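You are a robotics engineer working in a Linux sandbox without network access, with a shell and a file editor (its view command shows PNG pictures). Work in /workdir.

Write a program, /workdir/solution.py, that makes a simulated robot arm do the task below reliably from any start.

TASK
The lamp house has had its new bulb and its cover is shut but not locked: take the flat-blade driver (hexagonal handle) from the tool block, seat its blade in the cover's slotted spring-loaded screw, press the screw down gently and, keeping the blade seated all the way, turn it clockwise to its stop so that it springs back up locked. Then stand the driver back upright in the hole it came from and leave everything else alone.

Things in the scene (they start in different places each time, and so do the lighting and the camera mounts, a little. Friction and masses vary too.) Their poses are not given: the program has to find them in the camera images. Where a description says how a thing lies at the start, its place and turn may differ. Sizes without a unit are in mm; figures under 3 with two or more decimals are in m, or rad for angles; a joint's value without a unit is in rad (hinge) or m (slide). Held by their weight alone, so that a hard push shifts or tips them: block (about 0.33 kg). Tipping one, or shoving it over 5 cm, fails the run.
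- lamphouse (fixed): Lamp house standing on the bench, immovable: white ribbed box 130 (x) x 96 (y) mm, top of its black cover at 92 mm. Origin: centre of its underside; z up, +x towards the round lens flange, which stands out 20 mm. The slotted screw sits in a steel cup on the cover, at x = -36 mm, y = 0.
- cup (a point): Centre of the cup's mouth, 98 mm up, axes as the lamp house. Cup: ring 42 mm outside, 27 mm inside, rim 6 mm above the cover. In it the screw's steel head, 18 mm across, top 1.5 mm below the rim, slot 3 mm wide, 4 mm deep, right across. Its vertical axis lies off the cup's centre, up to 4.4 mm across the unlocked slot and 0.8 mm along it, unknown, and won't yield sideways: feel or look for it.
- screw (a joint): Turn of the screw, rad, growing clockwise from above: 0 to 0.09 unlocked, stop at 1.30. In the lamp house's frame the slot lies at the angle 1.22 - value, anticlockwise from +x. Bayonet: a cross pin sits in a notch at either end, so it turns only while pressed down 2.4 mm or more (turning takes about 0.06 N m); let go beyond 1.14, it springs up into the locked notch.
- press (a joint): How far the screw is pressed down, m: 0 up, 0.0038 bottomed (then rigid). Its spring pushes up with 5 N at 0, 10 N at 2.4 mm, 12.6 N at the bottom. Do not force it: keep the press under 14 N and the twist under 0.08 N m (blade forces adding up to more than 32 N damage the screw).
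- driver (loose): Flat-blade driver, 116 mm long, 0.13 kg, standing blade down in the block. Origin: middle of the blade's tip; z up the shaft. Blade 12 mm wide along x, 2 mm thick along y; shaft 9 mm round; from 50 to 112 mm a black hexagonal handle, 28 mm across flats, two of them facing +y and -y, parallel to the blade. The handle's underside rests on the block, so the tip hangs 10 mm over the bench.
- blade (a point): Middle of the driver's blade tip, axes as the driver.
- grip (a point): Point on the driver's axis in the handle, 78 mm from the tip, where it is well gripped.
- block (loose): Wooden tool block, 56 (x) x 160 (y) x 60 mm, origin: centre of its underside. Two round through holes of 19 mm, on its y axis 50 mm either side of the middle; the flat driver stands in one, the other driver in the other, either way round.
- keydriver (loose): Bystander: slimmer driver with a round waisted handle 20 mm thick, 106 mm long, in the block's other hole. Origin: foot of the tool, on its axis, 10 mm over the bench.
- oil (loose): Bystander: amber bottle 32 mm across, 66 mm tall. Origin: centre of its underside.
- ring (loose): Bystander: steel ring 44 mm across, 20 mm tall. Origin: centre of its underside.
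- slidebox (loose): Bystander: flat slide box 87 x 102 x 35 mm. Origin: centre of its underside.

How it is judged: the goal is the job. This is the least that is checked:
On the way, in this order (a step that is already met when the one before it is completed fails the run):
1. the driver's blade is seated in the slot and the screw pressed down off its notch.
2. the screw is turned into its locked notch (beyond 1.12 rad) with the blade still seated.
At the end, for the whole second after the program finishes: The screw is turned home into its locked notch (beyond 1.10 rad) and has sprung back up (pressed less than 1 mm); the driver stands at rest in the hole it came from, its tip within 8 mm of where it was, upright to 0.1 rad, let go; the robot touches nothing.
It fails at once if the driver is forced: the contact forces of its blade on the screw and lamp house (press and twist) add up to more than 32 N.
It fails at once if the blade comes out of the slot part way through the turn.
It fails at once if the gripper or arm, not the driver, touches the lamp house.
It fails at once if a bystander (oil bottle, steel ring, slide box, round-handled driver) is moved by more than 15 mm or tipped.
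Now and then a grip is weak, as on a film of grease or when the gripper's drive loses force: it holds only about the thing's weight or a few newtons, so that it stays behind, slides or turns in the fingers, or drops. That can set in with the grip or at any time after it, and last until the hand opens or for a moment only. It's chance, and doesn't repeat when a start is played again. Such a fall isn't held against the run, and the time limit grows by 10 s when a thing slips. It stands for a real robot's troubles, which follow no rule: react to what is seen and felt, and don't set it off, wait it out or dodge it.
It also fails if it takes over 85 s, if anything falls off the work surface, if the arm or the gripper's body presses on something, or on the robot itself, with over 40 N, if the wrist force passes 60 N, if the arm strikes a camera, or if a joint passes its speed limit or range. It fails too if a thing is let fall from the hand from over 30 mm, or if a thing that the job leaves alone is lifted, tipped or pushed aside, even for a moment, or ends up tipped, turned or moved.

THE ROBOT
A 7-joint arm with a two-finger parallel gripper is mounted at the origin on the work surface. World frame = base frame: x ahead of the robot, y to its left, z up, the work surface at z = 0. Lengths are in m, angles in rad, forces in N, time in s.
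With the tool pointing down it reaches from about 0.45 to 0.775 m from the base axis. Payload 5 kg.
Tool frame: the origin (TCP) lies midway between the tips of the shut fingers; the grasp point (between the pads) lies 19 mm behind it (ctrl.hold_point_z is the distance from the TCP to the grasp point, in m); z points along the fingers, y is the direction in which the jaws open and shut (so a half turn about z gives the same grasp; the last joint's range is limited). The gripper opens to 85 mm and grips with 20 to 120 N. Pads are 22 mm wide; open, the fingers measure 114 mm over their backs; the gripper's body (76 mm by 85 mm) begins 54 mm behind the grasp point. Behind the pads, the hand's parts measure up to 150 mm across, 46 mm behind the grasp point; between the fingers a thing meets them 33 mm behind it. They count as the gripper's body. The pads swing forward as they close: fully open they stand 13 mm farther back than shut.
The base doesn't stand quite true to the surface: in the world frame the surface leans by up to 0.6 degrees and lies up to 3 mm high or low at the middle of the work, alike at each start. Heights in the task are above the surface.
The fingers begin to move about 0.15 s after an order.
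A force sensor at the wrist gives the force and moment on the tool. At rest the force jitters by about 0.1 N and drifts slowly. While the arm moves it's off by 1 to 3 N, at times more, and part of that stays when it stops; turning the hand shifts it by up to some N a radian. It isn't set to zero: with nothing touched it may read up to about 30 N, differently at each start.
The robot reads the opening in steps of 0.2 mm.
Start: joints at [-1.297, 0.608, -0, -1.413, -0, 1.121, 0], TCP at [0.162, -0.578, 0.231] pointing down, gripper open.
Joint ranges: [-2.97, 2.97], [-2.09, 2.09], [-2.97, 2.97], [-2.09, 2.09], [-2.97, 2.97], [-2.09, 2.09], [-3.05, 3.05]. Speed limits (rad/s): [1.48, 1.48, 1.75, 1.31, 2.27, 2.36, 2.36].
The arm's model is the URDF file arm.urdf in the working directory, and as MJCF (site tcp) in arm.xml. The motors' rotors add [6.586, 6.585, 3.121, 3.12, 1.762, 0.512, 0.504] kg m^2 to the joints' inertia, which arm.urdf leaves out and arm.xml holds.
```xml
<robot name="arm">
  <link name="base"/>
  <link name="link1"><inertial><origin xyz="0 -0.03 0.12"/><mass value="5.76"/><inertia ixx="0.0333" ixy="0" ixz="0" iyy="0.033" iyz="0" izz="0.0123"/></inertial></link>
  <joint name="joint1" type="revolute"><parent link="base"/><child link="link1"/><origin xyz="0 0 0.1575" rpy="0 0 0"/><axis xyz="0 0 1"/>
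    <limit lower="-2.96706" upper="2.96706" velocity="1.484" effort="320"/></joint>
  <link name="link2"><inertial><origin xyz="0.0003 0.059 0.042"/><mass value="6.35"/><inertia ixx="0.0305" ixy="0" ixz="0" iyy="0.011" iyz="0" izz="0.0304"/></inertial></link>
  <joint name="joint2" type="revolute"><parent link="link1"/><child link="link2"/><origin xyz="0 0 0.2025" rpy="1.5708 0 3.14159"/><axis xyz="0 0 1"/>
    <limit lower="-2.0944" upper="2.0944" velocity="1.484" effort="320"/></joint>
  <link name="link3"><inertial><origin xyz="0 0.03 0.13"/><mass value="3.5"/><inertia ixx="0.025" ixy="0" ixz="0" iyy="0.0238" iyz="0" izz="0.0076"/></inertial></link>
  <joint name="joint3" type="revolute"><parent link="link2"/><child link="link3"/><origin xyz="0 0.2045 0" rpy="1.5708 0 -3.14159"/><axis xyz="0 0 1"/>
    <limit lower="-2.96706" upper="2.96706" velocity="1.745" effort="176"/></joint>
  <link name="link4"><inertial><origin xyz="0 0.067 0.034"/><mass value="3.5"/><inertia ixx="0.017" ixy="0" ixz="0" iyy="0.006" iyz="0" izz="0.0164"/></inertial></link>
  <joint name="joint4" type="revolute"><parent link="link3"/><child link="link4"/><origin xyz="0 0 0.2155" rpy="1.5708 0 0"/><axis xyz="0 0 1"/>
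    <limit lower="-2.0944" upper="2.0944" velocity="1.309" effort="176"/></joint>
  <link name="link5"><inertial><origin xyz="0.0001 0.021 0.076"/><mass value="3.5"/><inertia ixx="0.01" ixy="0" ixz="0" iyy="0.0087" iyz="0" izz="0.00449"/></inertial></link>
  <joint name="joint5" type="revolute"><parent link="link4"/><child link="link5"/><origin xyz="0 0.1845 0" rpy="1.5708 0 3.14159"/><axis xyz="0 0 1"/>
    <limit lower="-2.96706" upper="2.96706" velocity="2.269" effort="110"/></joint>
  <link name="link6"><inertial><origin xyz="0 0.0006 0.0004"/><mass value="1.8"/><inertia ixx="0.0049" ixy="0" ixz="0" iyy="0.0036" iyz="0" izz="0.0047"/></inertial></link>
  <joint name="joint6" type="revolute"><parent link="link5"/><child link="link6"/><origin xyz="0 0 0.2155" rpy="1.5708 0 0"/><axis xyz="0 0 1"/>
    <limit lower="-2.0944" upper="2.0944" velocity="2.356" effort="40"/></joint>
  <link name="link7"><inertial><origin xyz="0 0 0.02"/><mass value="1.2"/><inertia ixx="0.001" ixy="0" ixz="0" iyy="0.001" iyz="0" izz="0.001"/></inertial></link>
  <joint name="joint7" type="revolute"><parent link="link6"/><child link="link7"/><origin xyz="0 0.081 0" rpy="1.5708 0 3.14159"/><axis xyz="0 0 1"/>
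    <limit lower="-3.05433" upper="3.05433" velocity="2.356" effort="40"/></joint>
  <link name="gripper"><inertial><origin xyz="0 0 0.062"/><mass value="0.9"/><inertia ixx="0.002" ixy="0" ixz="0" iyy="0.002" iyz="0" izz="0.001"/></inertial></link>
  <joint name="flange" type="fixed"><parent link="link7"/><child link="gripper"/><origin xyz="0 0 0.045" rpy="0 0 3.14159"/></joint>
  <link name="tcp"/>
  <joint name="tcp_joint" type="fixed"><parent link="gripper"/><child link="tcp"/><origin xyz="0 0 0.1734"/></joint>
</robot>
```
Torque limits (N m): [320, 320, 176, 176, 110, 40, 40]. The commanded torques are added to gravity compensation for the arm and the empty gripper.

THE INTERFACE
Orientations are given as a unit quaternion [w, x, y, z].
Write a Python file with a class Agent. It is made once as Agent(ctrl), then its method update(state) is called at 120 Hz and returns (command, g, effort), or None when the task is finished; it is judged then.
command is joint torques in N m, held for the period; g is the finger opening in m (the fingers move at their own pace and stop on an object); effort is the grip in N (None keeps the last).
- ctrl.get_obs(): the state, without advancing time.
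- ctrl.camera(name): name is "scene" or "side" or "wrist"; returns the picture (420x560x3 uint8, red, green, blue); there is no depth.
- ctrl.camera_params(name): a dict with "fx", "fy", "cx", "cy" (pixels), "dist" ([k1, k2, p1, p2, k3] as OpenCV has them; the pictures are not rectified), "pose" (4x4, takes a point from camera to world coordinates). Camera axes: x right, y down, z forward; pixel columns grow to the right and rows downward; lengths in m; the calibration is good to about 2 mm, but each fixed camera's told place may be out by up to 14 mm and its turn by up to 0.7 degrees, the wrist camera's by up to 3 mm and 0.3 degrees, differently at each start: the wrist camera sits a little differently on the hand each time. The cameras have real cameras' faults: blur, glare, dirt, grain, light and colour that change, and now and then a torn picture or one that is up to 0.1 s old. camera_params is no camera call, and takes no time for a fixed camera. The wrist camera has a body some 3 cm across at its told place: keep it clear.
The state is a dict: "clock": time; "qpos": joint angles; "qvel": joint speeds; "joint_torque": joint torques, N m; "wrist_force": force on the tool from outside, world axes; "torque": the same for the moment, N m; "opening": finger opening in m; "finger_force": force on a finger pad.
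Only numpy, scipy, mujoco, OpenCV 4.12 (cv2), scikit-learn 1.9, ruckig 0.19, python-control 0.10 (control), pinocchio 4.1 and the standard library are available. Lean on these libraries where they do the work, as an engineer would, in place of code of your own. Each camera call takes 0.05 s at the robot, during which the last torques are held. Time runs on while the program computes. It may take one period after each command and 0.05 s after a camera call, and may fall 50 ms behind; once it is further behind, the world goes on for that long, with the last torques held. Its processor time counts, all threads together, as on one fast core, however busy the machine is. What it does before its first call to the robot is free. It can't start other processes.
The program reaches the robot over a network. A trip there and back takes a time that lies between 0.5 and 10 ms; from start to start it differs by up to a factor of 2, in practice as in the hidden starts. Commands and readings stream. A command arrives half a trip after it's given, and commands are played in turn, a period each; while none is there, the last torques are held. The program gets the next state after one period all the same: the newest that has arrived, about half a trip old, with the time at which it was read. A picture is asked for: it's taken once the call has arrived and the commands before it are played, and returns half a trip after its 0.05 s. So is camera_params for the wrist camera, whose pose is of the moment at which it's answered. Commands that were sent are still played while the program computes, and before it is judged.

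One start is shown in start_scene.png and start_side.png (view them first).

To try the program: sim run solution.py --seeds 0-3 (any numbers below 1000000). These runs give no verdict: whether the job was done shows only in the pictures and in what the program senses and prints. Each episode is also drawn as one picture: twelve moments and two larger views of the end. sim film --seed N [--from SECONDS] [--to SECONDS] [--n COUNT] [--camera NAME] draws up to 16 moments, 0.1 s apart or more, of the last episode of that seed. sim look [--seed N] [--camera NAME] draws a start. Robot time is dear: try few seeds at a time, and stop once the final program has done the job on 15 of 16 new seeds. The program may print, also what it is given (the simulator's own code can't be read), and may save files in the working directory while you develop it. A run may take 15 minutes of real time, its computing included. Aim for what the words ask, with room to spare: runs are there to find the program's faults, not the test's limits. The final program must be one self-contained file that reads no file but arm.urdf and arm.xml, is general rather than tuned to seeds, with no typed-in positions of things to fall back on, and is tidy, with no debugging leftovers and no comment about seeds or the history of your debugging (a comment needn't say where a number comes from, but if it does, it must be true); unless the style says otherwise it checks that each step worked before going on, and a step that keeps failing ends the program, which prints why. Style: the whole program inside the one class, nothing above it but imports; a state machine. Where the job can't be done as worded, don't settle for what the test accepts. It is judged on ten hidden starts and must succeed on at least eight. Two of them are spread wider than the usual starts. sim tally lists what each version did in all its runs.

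View /workdir/start_scene.png

View /workdir/start_side.png

```bash
cd /workdir; ls -la; cat arm.xml; sim --help; sim run --help; sim film --help; sim look --help; nproc; which python python3
```

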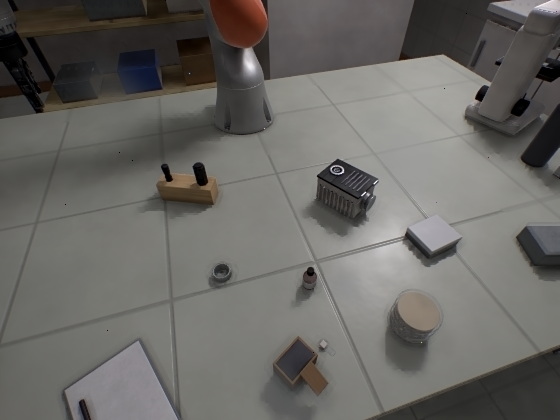

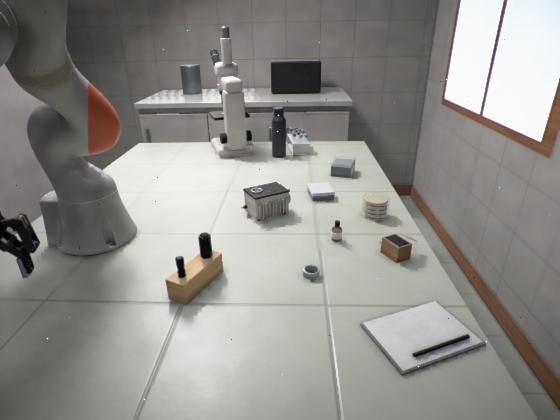

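```text
total 472
drwxr-xr-x  3 agent agent   4096 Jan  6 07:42 .
drwxr-xr-x 23 root  root    4096 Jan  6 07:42 ..
-rw-r--r--  1 agent agent   3293 Jan  1  1970 arm.urdf
-rw-r--r--  1 agent agent   2247 Jan  1  1970 arm.xml
drwxr-xr-x  2 agent agent   4096 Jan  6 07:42 pics
-rw-r--r--  1 agent agent 211884 Jan  1  1970 start_scene.png
-rw-r--r--  1 agent agent 247256 Jan  1  1970 start_side.png
<mujoco model="arm">
  <compiler angle="radian" eulerseq="XYZ"/>
  <worldbody>
    <body name="link1" pos="0 0 0.1575" euler="0 0 0">
      <joint name="joint1" axis="0 0 1" range="-2.96706 2.96706" armature="6.59"/>
      <inertial pos="0 -0.03 0.12" mass="5.76" fullinertia="0.0333 0.033 0.0123 0 0 0"/>
      <body name="link2" pos="0 0 0.2025" euler="1.5708 0 3.14159">
        <joint name="joint2" axis="0 0 1" range="-2.0944 2.0944" armature="6.58"/>
        <inertial pos="0.0003 0.059 0.042" mass="6.35" fullinertia="0.0305 0.011 0.0304 0 0 0"/>
        <body name="link3" pos="0 0.2045 0" euler="1.5708 0 -3.14159">
          <joint name="joint3" axis="0 0 1" range="-2.96706 2.96706" armature="3.12"/>
          <inertial pos="0 0.03 0.13" mass="3.5" fullinertia="0.025 0.0238 0.0076 0 0 0"/>
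          <body name="link4" pos="0 0 0.2155" euler="1.5708 0 0">
            <joint name="joint4" axis="0 0 1" range="-2.0944 2.0944" armature="3.12"/>
            <inertial pos="0 0.067 0.034" mass="3.5" fullinertia="0.017 0.006 0.0164 0 0 0"/>
            <body name="link5" pos="0 0.1845 0" euler="1.5708 0 3.14159">
              <joint name="joint5" axis="0 0 1" range="-2.96706 2.96706" armature="1.76"/>
              <inertial pos="0.0001 0.021 0.076" mass="3.5" fullinertia="0.01 0.0087 0.00449 0 0 0"/>
              <body name="link6" pos="0 0 0.2155" euler="1.5708 0 0">
                <joint name="joint6" axis="0 0 1" range="-2.0944 2.0944" armature="0.512"/>
                <inertial pos="0 0.0006 0.0004" mass="1.8" fullinertia="0.0049 0.0036 0.0047 0 0 0"/>
                <body name="link7" pos="0 0.081 0" euler="1.5708 0 3.14159">
                  <joint name="joint7" axis="0 0 1" range="-3.05433 3.05433" armature="0.504"/>
                  <inertial pos="0 0 0.02" mass="1.2" fullinertia="0.001 0.001 0.001 0 0 0"/>
                  <body name="gripper" pos="0 0 0.045" euler="0 0 3.14159">
                    <inertial pos="0 0 0.062" mass="0.9" diaginertia="0.002 0.002 0.001"/>
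                    <site name="tcp" pos="0 0 0.1734"/>
                  </body>
                </body>
              </body>
            </body>
          </body>
        </body>
      </body>
    </body>
  </worldbody>
</mujoco>usage: sim [-h] {run,look,film,tally} ...

positional arguments:
  {run,look,film,tally}

options:
  -h, --help            show this help message and exit
usage: sim run [-h] [--seeds SEEDS] [--film] program

positional arguments:
  program

options:
  -h, --help     show this help message and exit
  --seeds SEEDS
  --film
usage: sim film [-h] [--seed SEED] [--from START] [--to STOP] [--n N]
                [--camera CAMERA]

options:
  -h, --help       show this help message and exit
  --seed SEED
  --from START
  --to STOP
  --n N
  --camera CAMERA
usage: sim look [-h] [--seed SEED] [--camera CAMERA]

options:
  -h, --help       show this help message and exit
  --seed SEED
  --camera CAMERA
4
/bin/python
/bin/python3
```

```bash
cd /workdir; for s in 1 2 3; do sim look --seed $s; done; sim look --seed 1 --camera wrist; ls -la pics; sim tally
```

```text
picture: /workdir/pics/look_1.png
picture: /workdir/pics/look_2.png
picture: /workdir/pics/look_3.png
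picture: /workdir/pics/look_4.png
total 920
drwxr-xr-x 2 agent agent   4096 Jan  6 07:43 .
drwxr-xr-x 3 agent agent   4096 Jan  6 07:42 ..
-rw-r--r-- 1 agent agent 229593 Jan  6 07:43 look_1.png
-rw-r--r-- 1 agent agent 221255 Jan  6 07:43 look_2.png
-rw-r--r-- 1 agent agent 220792 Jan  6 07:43 look_3.png
-rw-r--r-- 1 agent agent 250344 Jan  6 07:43 look_4.png
no runs yet
```

```bash
cd /workdir; python -c "
import cv2,numpy as np
a=[cv2.imread(f'pics/look_{i}.png') for i in (1,2,3,4)]
print([x.shape for x in a])
cv2.imwrite('m.png',np.vstack([np.hstack(a[:2]),np.hstack(a[2:])]))"
```

View /workdir/m.png

```text
[(420, 560, 3), (420, 560, 3), (420, 560, 3), (420, 560, 3)]
```

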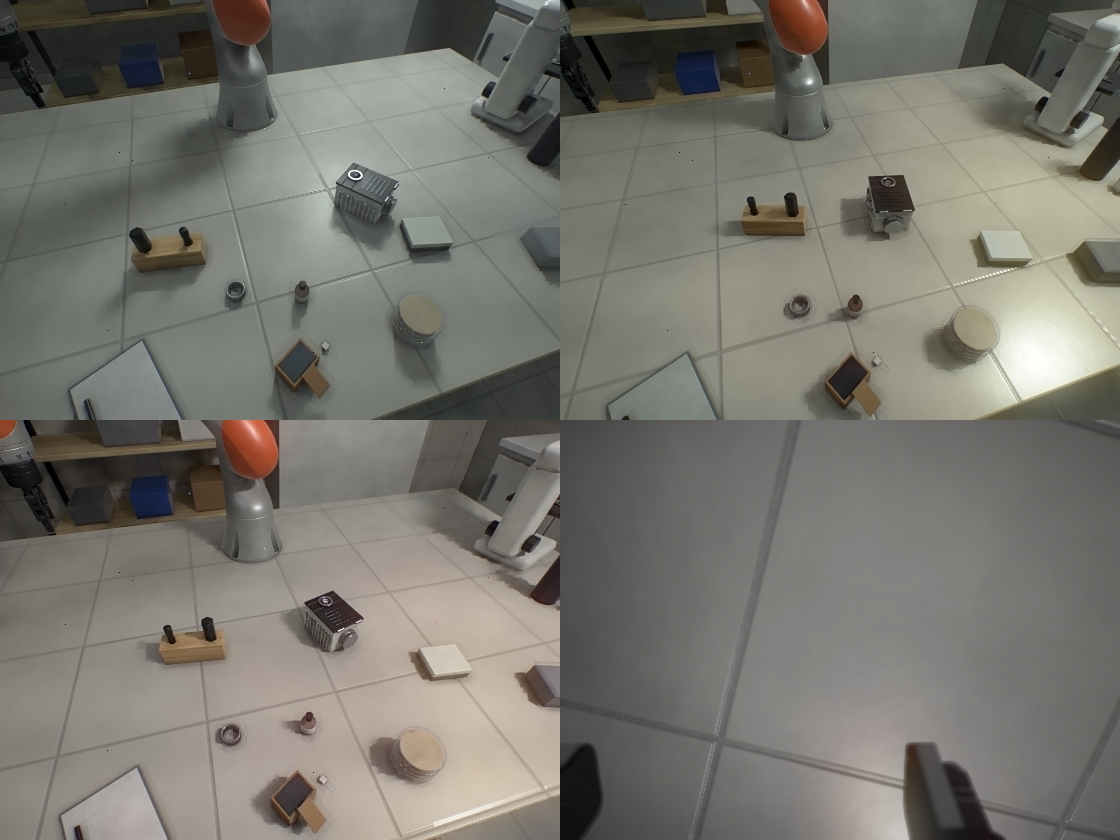

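```bash
cd /workdir; mkdir -p d0; cat > probe.py <<'E'
import numpy as np, pickle, time, os, mujoco
class Agent:
    def __init__(s, ctrl):
        s.c=ctrl
    def update(s, st):
        c=s.c
        np.set_printoptions(precision=4,suppress=True)
        d={n:(c.camera(n),c.camera_params(n)) for n in ('scene','side','wrist')}
        d['st']=st
        pickle.dump(d,open('/workdir/d0/%d.pkl'%(time.time()*1000),'wb'))
        m=mujoco.MjModel.from_xml_path('arm.xml');D=mujoco.MjData(m);D.qpos[:]=st['qpos'];mujoco.mj_forward(m,D)
        T=np.eye(4);T[:3,:3]=D.site_xmat[0].reshape(3,3);T[:3,3]=D.site_xpos[0]
        print(st, c.hold_point_z, [a for a in dir(c) if a[0]!='_'])
        for n in ('scene','side','wrist'): print(n,d[n][1])
        print(T, np.linalg.inv(T)@np.array(d['wrist'][1]['pose']))
        return None
E
sim run probe.py --seeds 0-1; ls d0 pics
```

```text
seed 0: ran (1.46 s)
  peaks (forces smoothed over 0.04 s; joint_speed as a share of its limit): {'wrist_N': 0.4, 'joint_speed': 0.01}
  printed:
    {'clock': 0.0, 'qpos': array([-1.297 ,  0.6083,  0.    , -1.4136,  0.    ,  1.1206,  0.    ]), 'qvel': array([-0.0024, -0.001 , -0.002 , -0.0001,  0.0011,  0.0037,  0.0004]), 'joint_torque': array([ -0.0914, -58.005 ,  -0.4937,  23.9756,  -0.6506,  -0.0117,
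             0.0363]), 'wrist_force': array([  4.7735,   9.1034, -15.2437]), 'torque': array([ 0.3082, -0.0178,  0.0835]), 'finger_force': 0.0, 'opening': 0.08543999999999999} 0.0187 ['Unreachable', 'camera', 'camera_params', 'get_obs', 'hold_point_z']
    scene {'fx': 305.08333333333337, 'fy': 305.08333333333337, 'cx': 279.7916666666667, 'cy': 209.79166666666666, 'dist': array([0., 0., 0., 0., 0.]), 'pose': array([[ 0.282 ,  0.6903, -0.6663,  1.0948],
           [ 0.9593, -0.1917,  0.2074, -0.1974],
           [ 0.0154, -0.6976, -0.7163,  0.6624],
           [ 0.    ,  0.    ,  0.    ,  1.    ]])}
    side {'fx': 379.84625, 'fy': 379.37375, 'cx': 276.07, 'cy': 211.2325, 'dist': array([-0.0552,  0.0623, -0.0002,  0.0015, -0.0211]), 'pose': array([[ 0.9982,  0.0075, -0.0591,  0.6377],
           [ 0.0567, -0.4258,  0.903 , -1.0675],
           [-0.0184, -0.9048, -0.4255,  0.5756],
           [ 0.    ,  0.    ,  0.    ,  1.    ]])}
    wrist {'fx': 532.1750000000001, 'fy': 532.1750000000001, 'cx': 272.5, 'cy': 216.9375, 'dist': array([0.0151, 0.    , 0.    , 0.    , 0.    ]), 'pose': array([[-0.9628, -0.2559, -0.0866,  0.1642],
           [-0.2701,  0.913 ,  0.3057, -0.6608],
           [ 0.0008,  0.3177, -0.9482,  0.3735],
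           [ 0.    ,  0.    ,  0.    ,  1.    ]])}
    [[ 0.2704 -0.9628 -0.0002  0.1622]
     [-0.9628 -0.2704  0.0009 -0.5774]
     [-0.0009 -0.     -1.      0.2309]
     [ 0.      0.      0.      1.    ]] [[-0.0003 -0.9485 -0.3168  0.0808]
     [ 1.     -0.0005  0.0007  0.0206]
     [-0.0008 -0.3168  0.9485 -0.1427]
     [ 0.      0.      0.      1.    ]]
seed 1: ran (1.46 s)
  peaks (forces smoothed over 0.04 s; joint_speed as a share of its limit): {'wrist_N': 0.4, 'joint_speed': 0.01}
  printed:
    {'clock': 0.0, 'qpos': array([-1.297 ,  0.6083,  0.    , -1.4136,  0.    ,  1.1206, -0.    ]), 'qvel': array([-0.0021, -0.0001,  0.0026,  0.002 ,  0.0014,  0.0019,  0.001 ]), 'joint_torque': array([ -0.0861, -57.9656,  -0.4747,  24.0226,  -0.6154,   0.0035,
             0.0357]), 'wrist_force': array([ 1.336 , -8.7293, -3.9322]), 'torque': array([ 0.0251, -0.018 ,  0.0278]), 'finger_force': 0.0, 'opening': 0.08543999999999999} 0.0187 ['Unreachable', 'camera', 'camera_params', 'get_obs', 'hold_point_z']
    scene {'fx': 305.08333333333337, 'fy': 305.08333333333337, 'cx': 279.7916666666667, 'cy': 209.79166666666666, 'dist': array([0., 0., 0., 0., 0.]), 'pose': array([[ 0.2784,  0.7237, -0.6315,  1.0824],
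           [ 0.9605, -0.2121,  0.1804, -0.1742],
           [-0.0033, -0.6567, -0.7541,  0.6553],
           [ 0.    ,  0.    ,  0.    ,  1.    ]])}
    side {'fx': 379.84625, 'fy': 379.37375, 'cx': 276.07, 'cy': 211.2325, 'dist': array([-0.0552,  0.0623, -0.0002,  0.0015, -0.0211]), 'pose': array([[ 0.9962,  0.0266, -0.0823,  0.6544],
           [ 0.0859, -0.4145,  0.906 , -1.0708],
           [-0.01  , -0.9097, -0.4152,  0.5724],
           [ 0.    ,  0.    ,  0.    ,  1.    ]])}
    wrist {'fx': 532.1750000000001, 'fy': 532.1750000000001, 'cx': 272.5, 'cy': 216.9375, 'dist': array([0.0151, 0.    , 0.    , 0.    , 0.    ]), 'pose': array([[-0.9628, -0.2559, -0.0866,  0.1642],
           [-0.2701,  0.913 ,  0.3057, -0.6608],
           [ 0.0008,  0.3177, -0.9482,  0.3735],
           [ 0.    ,  0.    ,  0.    ,  1.    ]])}
    [[ 0.2704 -0.9627 -0.0002  0.1622]
     [-0.9627 -0.2704  0.001  -0.5774]
     [-0.001  -0.     -1.      0.2308]
     [ 0.      0.      0.      1.    ]] [[-0.0003 -0.9485 -0.3168  0.0808]
     [ 1.     -0.0005  0.0007  0.0206]
     [-0.0008 -0.3168  0.9485 -0.1427]
     [ 0.      0.      0.      1.    ]]
2 run
d0:
1799221432122.pkl
1799221432620.pkl

pics:
look_1.png
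look_2.png
look_3.png
look_4.png
```

```bash
cd /workdir; cat > t0.py <<'E'
import pickle,glob,numpy as np,cv2
def ortho(img,p,z,x0=0.3,x1=0.95,y0=-0.5,y1=0.45,res=0.002):
    X,Y=np.meshgrid(np.arange(x0,x1,res),np.arange(y0,y1,res),indexing='ij')
    P=np.stack([X,Y,0*X+z],-1);T=np.array(p['pose']);C=(P-T[:3,3])@T[:3,:3]
    u=C[...,0]/C[...,2];v=C[...,1]/C[...,2];r=u*u+v*v;k=p['dist'];f=1+k[0]*r+k[1]*r*r+k[4]*r**3
    return cv2.remap(img,(u*f*p['fx']+p['cx']).astype('f4'),(v*f*p['fy']+p['cy']).astype('f4'),cv2.INTER_CUBIC)
if __name__=='__main__':
  rows=[]
  for f in sorted(glob.glob('d0/*')):
    d=pickle.load(open(f,'rb'))
    rows.append(np.hstack([ortho(*d[n],0.092) for n in('scene','side')]))
  cv2.imwrite('m.png',np.vstack(rows)[...,::-1])
E
python t0.py
```

View /workdir/m.png

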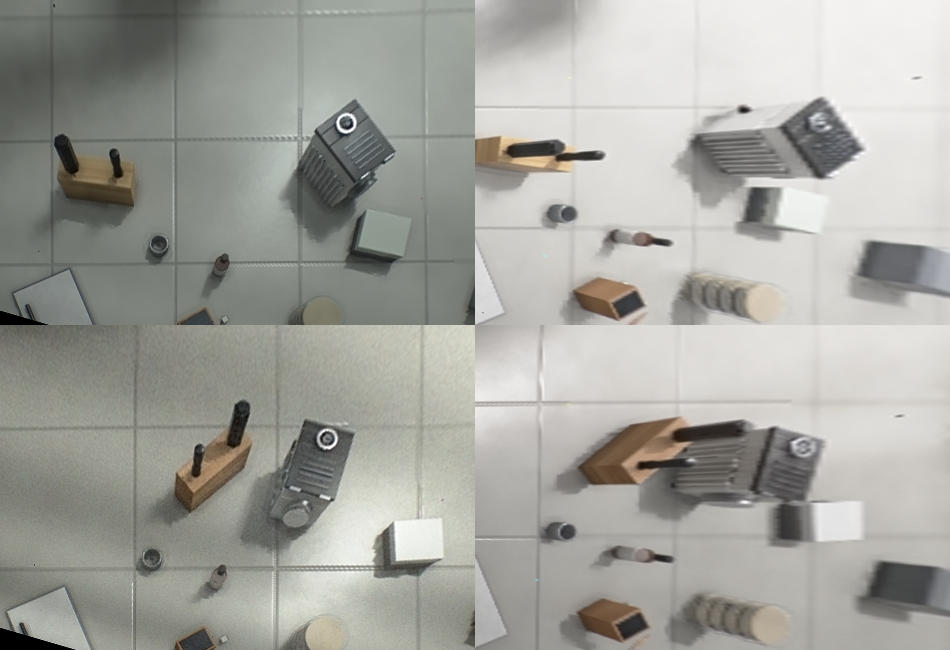

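```bash
cd /workdir; sed -i '/print(/d' probe.py; sim run probe.py --seeds 2-13 | tail -3; cat > t1.py <<'E'
from t0 import *
ims=[]
for f in sorted(glob.glob('d0/*')):
    d=pickle.load(open(f,'rb'))
    ims.append(ortho(*d['scene'],0.092,res=0.0025))
ims+= [0*ims[0]]*(-len(ims)%4)
cv2.imwrite('m.png',np.vstack([np.hstack(ims[i:i+4]) for i in range(0,len(ims),4)])[...,::-1])
E
python t1.py
```

View /workdir/m.png

```text
seed 13: ran (1.46 s)
  peaks (forces smoothed over 0.04 s; joint_speed as a share of its limit): {'wrist_N': 0.4, 'joint_speed': 0.01}
12 run
```

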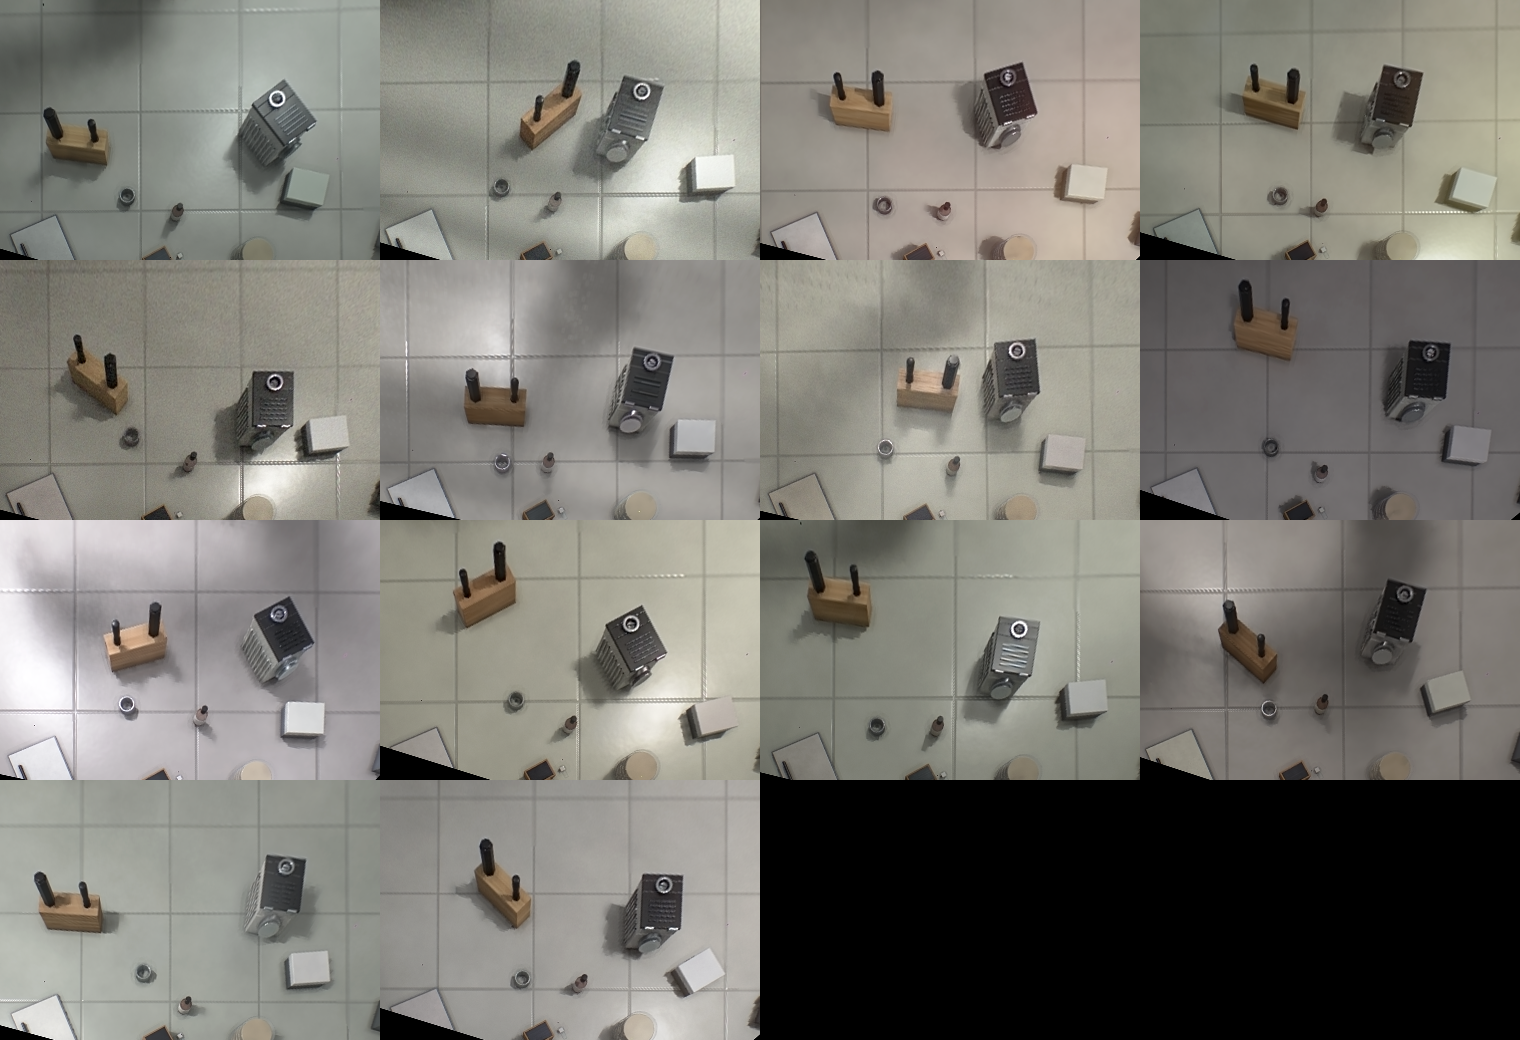

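```bash
cd /workdir; mkdir -p parts; cat > parts/00_head.py <<'E'
import cv2
import mujoco
import numpy as np
from scipy.optimize import least_squares, minimize
from scipy.spatial.transform import Rotation


class Agent:
E
cat > parts/30_camera.py <<'E'
    # ------------------------------------------------------------------ camera geometry
    # A view is the dict of camera_params with the picture added as "image".

    @staticmethod
    def project(view, points):
        """Pixels (..., 2) at which world points (..., 3) appear."""
        pose, (k1, k2, p1, p2, k3) = view["pose"], view["dist"]
        c = (points - pose[:3, 3]) @ pose[:3, :3]
        depth = np.maximum(c[..., 2], 1e-3)
        x, y = c[..., 0] / depth, c[..., 1] / depth
        r2 = np.minimum(x * x + y * y, 1.5)
        gain = 1 + r2 * (k1 + r2 * (k2 + r2 * k3))
        u = x * gain + 2 * p1 * x * y + p2 * (r2 + 2 * x * x)
        v = y * gain + 2 * p2 * x * y + p1 * (r2 + 2 * y * y)
        return np.stack([u * view["fx"] + view["cx"], v * view["fy"] + view["cy"]], -1)

    def sample(self, view, image, points):
        """Values of an image of this view at world points (rows, columns, 3)."""
        pixels = self.project(view, points).astype(np.float32)
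        return cv2.remap(image, pixels, None, cv2.INTER_LINEAR, borderMode=cv2.BORDER_REPLICATE)

    @staticmethod
    def plane(centre, half, step, z):
        """Square grid of world points at height z; rows run along x, columns along y."""
        ticks = np.arange(-round(half / step), round(half / step) + 1) * step
        x, y = np.meshgrid(centre[0] + ticks, centre[1] + ticks, indexing="ij")
        return np.stack([x, y, np.full_like(x, z)], -1)

    @staticmethod
    def log_grey(view):
        return np.log(view["image"].astype(np.float32).mean(2) + 8)

    @staticmethod
    def woodness(view):
        """0 to 1: how much more orange than the bench each pixel is."""
        rgb = np.log(cv2.GaussianBlur(view["image"].astype(np.float32), (0, 0), 0.8) + 8)
        warm = rgb[..., 0] - rgb[..., 2]
        return np.clip((warm - np.median(warm[::4, ::4]) - 0.10) / 0.2, 0, 1)

    @staticmethod
    def turned(points, yaw):
        """Points (..., 3) turned about z."""
        c, s = np.cos(yaw), np.sin(yaw)
        return np.asarray(points) @ np.array([[c, s, 0], [-s, c, 0], [0, 0, 1]])

    @staticmethod
    def wrap(angle, period=2 * np.pi):
        return (angle + period / 2) % period - period / 2

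E
cat > parts/40_coarse.py <<'E'
    # ------------------------------------------------------------------ finding things from afar

    def cover_yaw(self, view, grey, cup, yaws, gap):
        """Score and yaw of the best dark cover rectangle round a cup centre."""
        t = np.linspace(-0.9, 0.9, 16)
        sides = []
        for shift in (-gap, gap):
            a, b = 0.065 + shift + 0 * t, 0.048 + shift + 0 * t
            sides.append([np.c_[a, 0.048 * t], np.c_[-a, 0.048 * t], np.c_[0.065 * t, b], np.c_[0.065 * t, -b]])
        flat = np.reshape(sides, (-1, 2))
        local = np.c_[flat + [0.036, 0], np.full(len(flat), -0.006)]
        points = np.array([cup + self.turned(local, yaw) for yaw in yaws])
        values = self.sample(view, grey, points).reshape(len(yaws), 2, 4, -1)
        contrast = np.tanh(3 * (values[:, 1] - values[:, 0])).mean(2)
        score = contrast.mean(1)
        return float(score.max()), float(yaws[score.argmax()])

    def find_lamp_house(self, view):
        """Score, cup centre and yaw: the bright ring that best sits in a dark rectangle."""
        step, grey = 0.002, self.log_grey(view)
        grid = self.plane(self.WORK_MIDDLE, self.WORK_HALF, step, self.CUP_TOP)
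        radius = np.linalg.norm(self.plane((0, 0), 0.03, step, 0), axis=2)
        ring, outside = abs(radius - 0.017) < 0.003, abs(radius - 0.026) < 0.003
        kernel = (ring / ring.sum() - outside / outside.sum()).astype(np.float32)
        response = cv2.filter2D(self.sample(view, grey, grid), -1, kernel)
        reach = np.linalg.norm(grid[..., :2], axis=2)
        peaks = (response == cv2.dilate(response, np.ones((11, 11)))) & (reach > 0.3) & (reach < 0.85)
        found = []
        for i in np.argsort(-response[peaks])[:10]:
            cup = grid[peaks][i]
            score, yaw = self.cover_yaw(view, grey, cup, np.arange(-np.pi, np.pi, 0.05), 0.004)
            found.append((score + min(float(response[peaks][i]), 0.5), cup, yaw))
        return max(found, key=lambda f: f[0])

    def find_block(self, view):
        """Score, centre of the top and yaw (up to a half turn) of the best block-shaped piece of wood."""
        step, wood = 0.004, self.woodness(view)
        grid = self.plane(self.WORK_MIDDLE, self.WORK_HALF, step, self.BLOCK_TOP)
        hull = np.minimum(self.sample(view, wood, grid), self.sample(view, wood, grid * [1, 1, 0]))
        reach = np.linalg.norm(grid[..., :2], axis=2)
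        hull *= (reach > 0.3) & (reach < 0.87)
        patch, best = self.plane((0, 0), 0.1, step, 0), (-1.0,)
        for yaw in np.arange(-np.pi / 2, np.pi / 2, 0.1):
            beyond = (abs(self.turned(patch, -yaw)[..., :2]) - [0.028, 0.080]).max(2)
            inside, outside = beyond < 0, (beyond > 0.004) & (beyond < 0.016)
            response = cv2.filter2D(hull, -1, (inside / inside.sum() - outside / outside.sum()).astype(np.float32))
            at = np.unravel_index(response.argmax(), response.shape)
            if response[at] > best[0]:
                best = (float(response[at]), grid[at], float(yaw))
        return best

E
cat > parts/10_const.py <<'E'
    WORK_MIDDLE, WORK_HALF = (0.55, 0.0), 0.5
    CUP_TOP, BLOCK_TOP = 0.098, 0.060
E
cat parts/*.py > lib.py
cat > t2.py <<'E'
from lib import *
import pickle,glob,time
A=Agent.__new__(Agent);ims=[]
for f in sorted(glob.glob('d0/*')):
    d=pickle.load(open(f,'rb'));o=''
    for n in ('scene','side'):
        v=dict(d[n][1],image=d[n][0]);t=time.process_time()
        l=A.find_lamp_house(v);b=A.find_block(v)
        o+=f"| {l[0]:.2f} {l[1][:2].round(3)} {l[2]:.2f}  {b[0]:.2f} {b[1][:2].round(3)} {b[2]:.2f} t={time.process_time()-t:.2f}"
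    print(o)
E
python t2.py
```

```text
| 0.83 [0.55  0.188] 0.71  0.81 [ 0.614 -0.316] -0.17 t=0.25| 0.85 [0.546 0.174] 0.51  0.53 [ 0.606 -0.332] -0.17 t=0.23
| 0.90 [0.532 0.15 ] -0.24  0.83 [ 0.534 -0.064] 0.73 t=0.23| 0.73 [ 0.554 -0.09 ] 1.61  0.85 [ 0.546 -0.068] 0.63 t=0.24
| 1.38 [0.5   0.116] 0.26  0.85 [ 0.514 -0.256] -0.17 t=0.24| 1.05 [0.508 0.098] 0.16  0.76 [ 0.522 -0.26 ] -0.17 t=0.23
| 1.19 [0.504 0.152] -0.24  0.87 [ 0.502 -0.164] -0.27 t=0.24| 0.70 [ 0.504 -0.162] 1.71  0.83 [ 0.518 -0.164] -0.27 t=0.23
| 0.78 [ 0.592 -0.254] 0.41  0.82 [ 0.546 -0.264] -0.67 t=0.24| 0.67 [ 0.544 -0.242] 1.71  0.22 [ 0.542 -0.252] -0.67 t=0.24
| 1.19 [0.56  0.176] -0.19  0.88 [ 0.618 -0.216] -0.07 t=0.24| 0.88 [0.576 0.162] -0.29  0.56 [ 0.63  -0.224] -0.07 t=0.24
| 1.01 [0.532 0.138] 0.06  0.27 [ 0.574 -0.076] -0.07 t=0.24| 1.08 [0.54 0.16] -0.04  0.55 [ 0.582 -0.056] -0.17 t=0.24
| 1.24 [0.536 0.222] -0.09  0.86 [ 0.418 -0.188] -0.27 t=0.24| 0.82 [0.538 0.226] -0.09  0.77 [ 0.422 -0.184] -0.27 t=0.23
| 1.45 [0.54  0.192] 0.46  0.84 [ 0.562 -0.16 ] 0.23 t=0.24| 0.96 [0.522 0.184] 0.41  0.58 [ 0.55  -0.176] 0.23 t=0.24
| 0.92 [0.562 0.124] 0.56  0.85 [ 0.43  -0.244] 0.53 t=0.24| 0.67 [0.562 0.122] 0.26  0.68 [ 0.43  -0.248] 0.53 t=0.24
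| 0.72 [0.664 0.098] -0.19  0.83 [ 0.438 -0.312] -0.17 t=0.24| 0.63 [0.576 0.172] -0.09  0.10 [ 0.426 -0.3  ] -0.07 t=0.23
| 1.29 [0.49  0.158] -0.24  0.85 [ 0.578 -0.232] -0.77 t=0.25| 0.74 [0.492 0.196] -0.24  0.81 [ 0.582 -0.212] -0.67 t=0.24
| 1.34 [0.522 0.21 ] -0.09  0.74 [ 0.578 -0.336] -0.07 t=0.24| 1.11 [0.496 0.226] -0.09  0.51 [ 0.558 -0.336] -0.07 t=0.23
| 1.17 [0.566 0.206] -0.09  0.87 [ 0.53  -0.196] -0.77 t=0.25| 0.74 [ 0.536 -0.268] 1.71  0.82 [ 0.53  -0.192] -0.77 t=0.24
```

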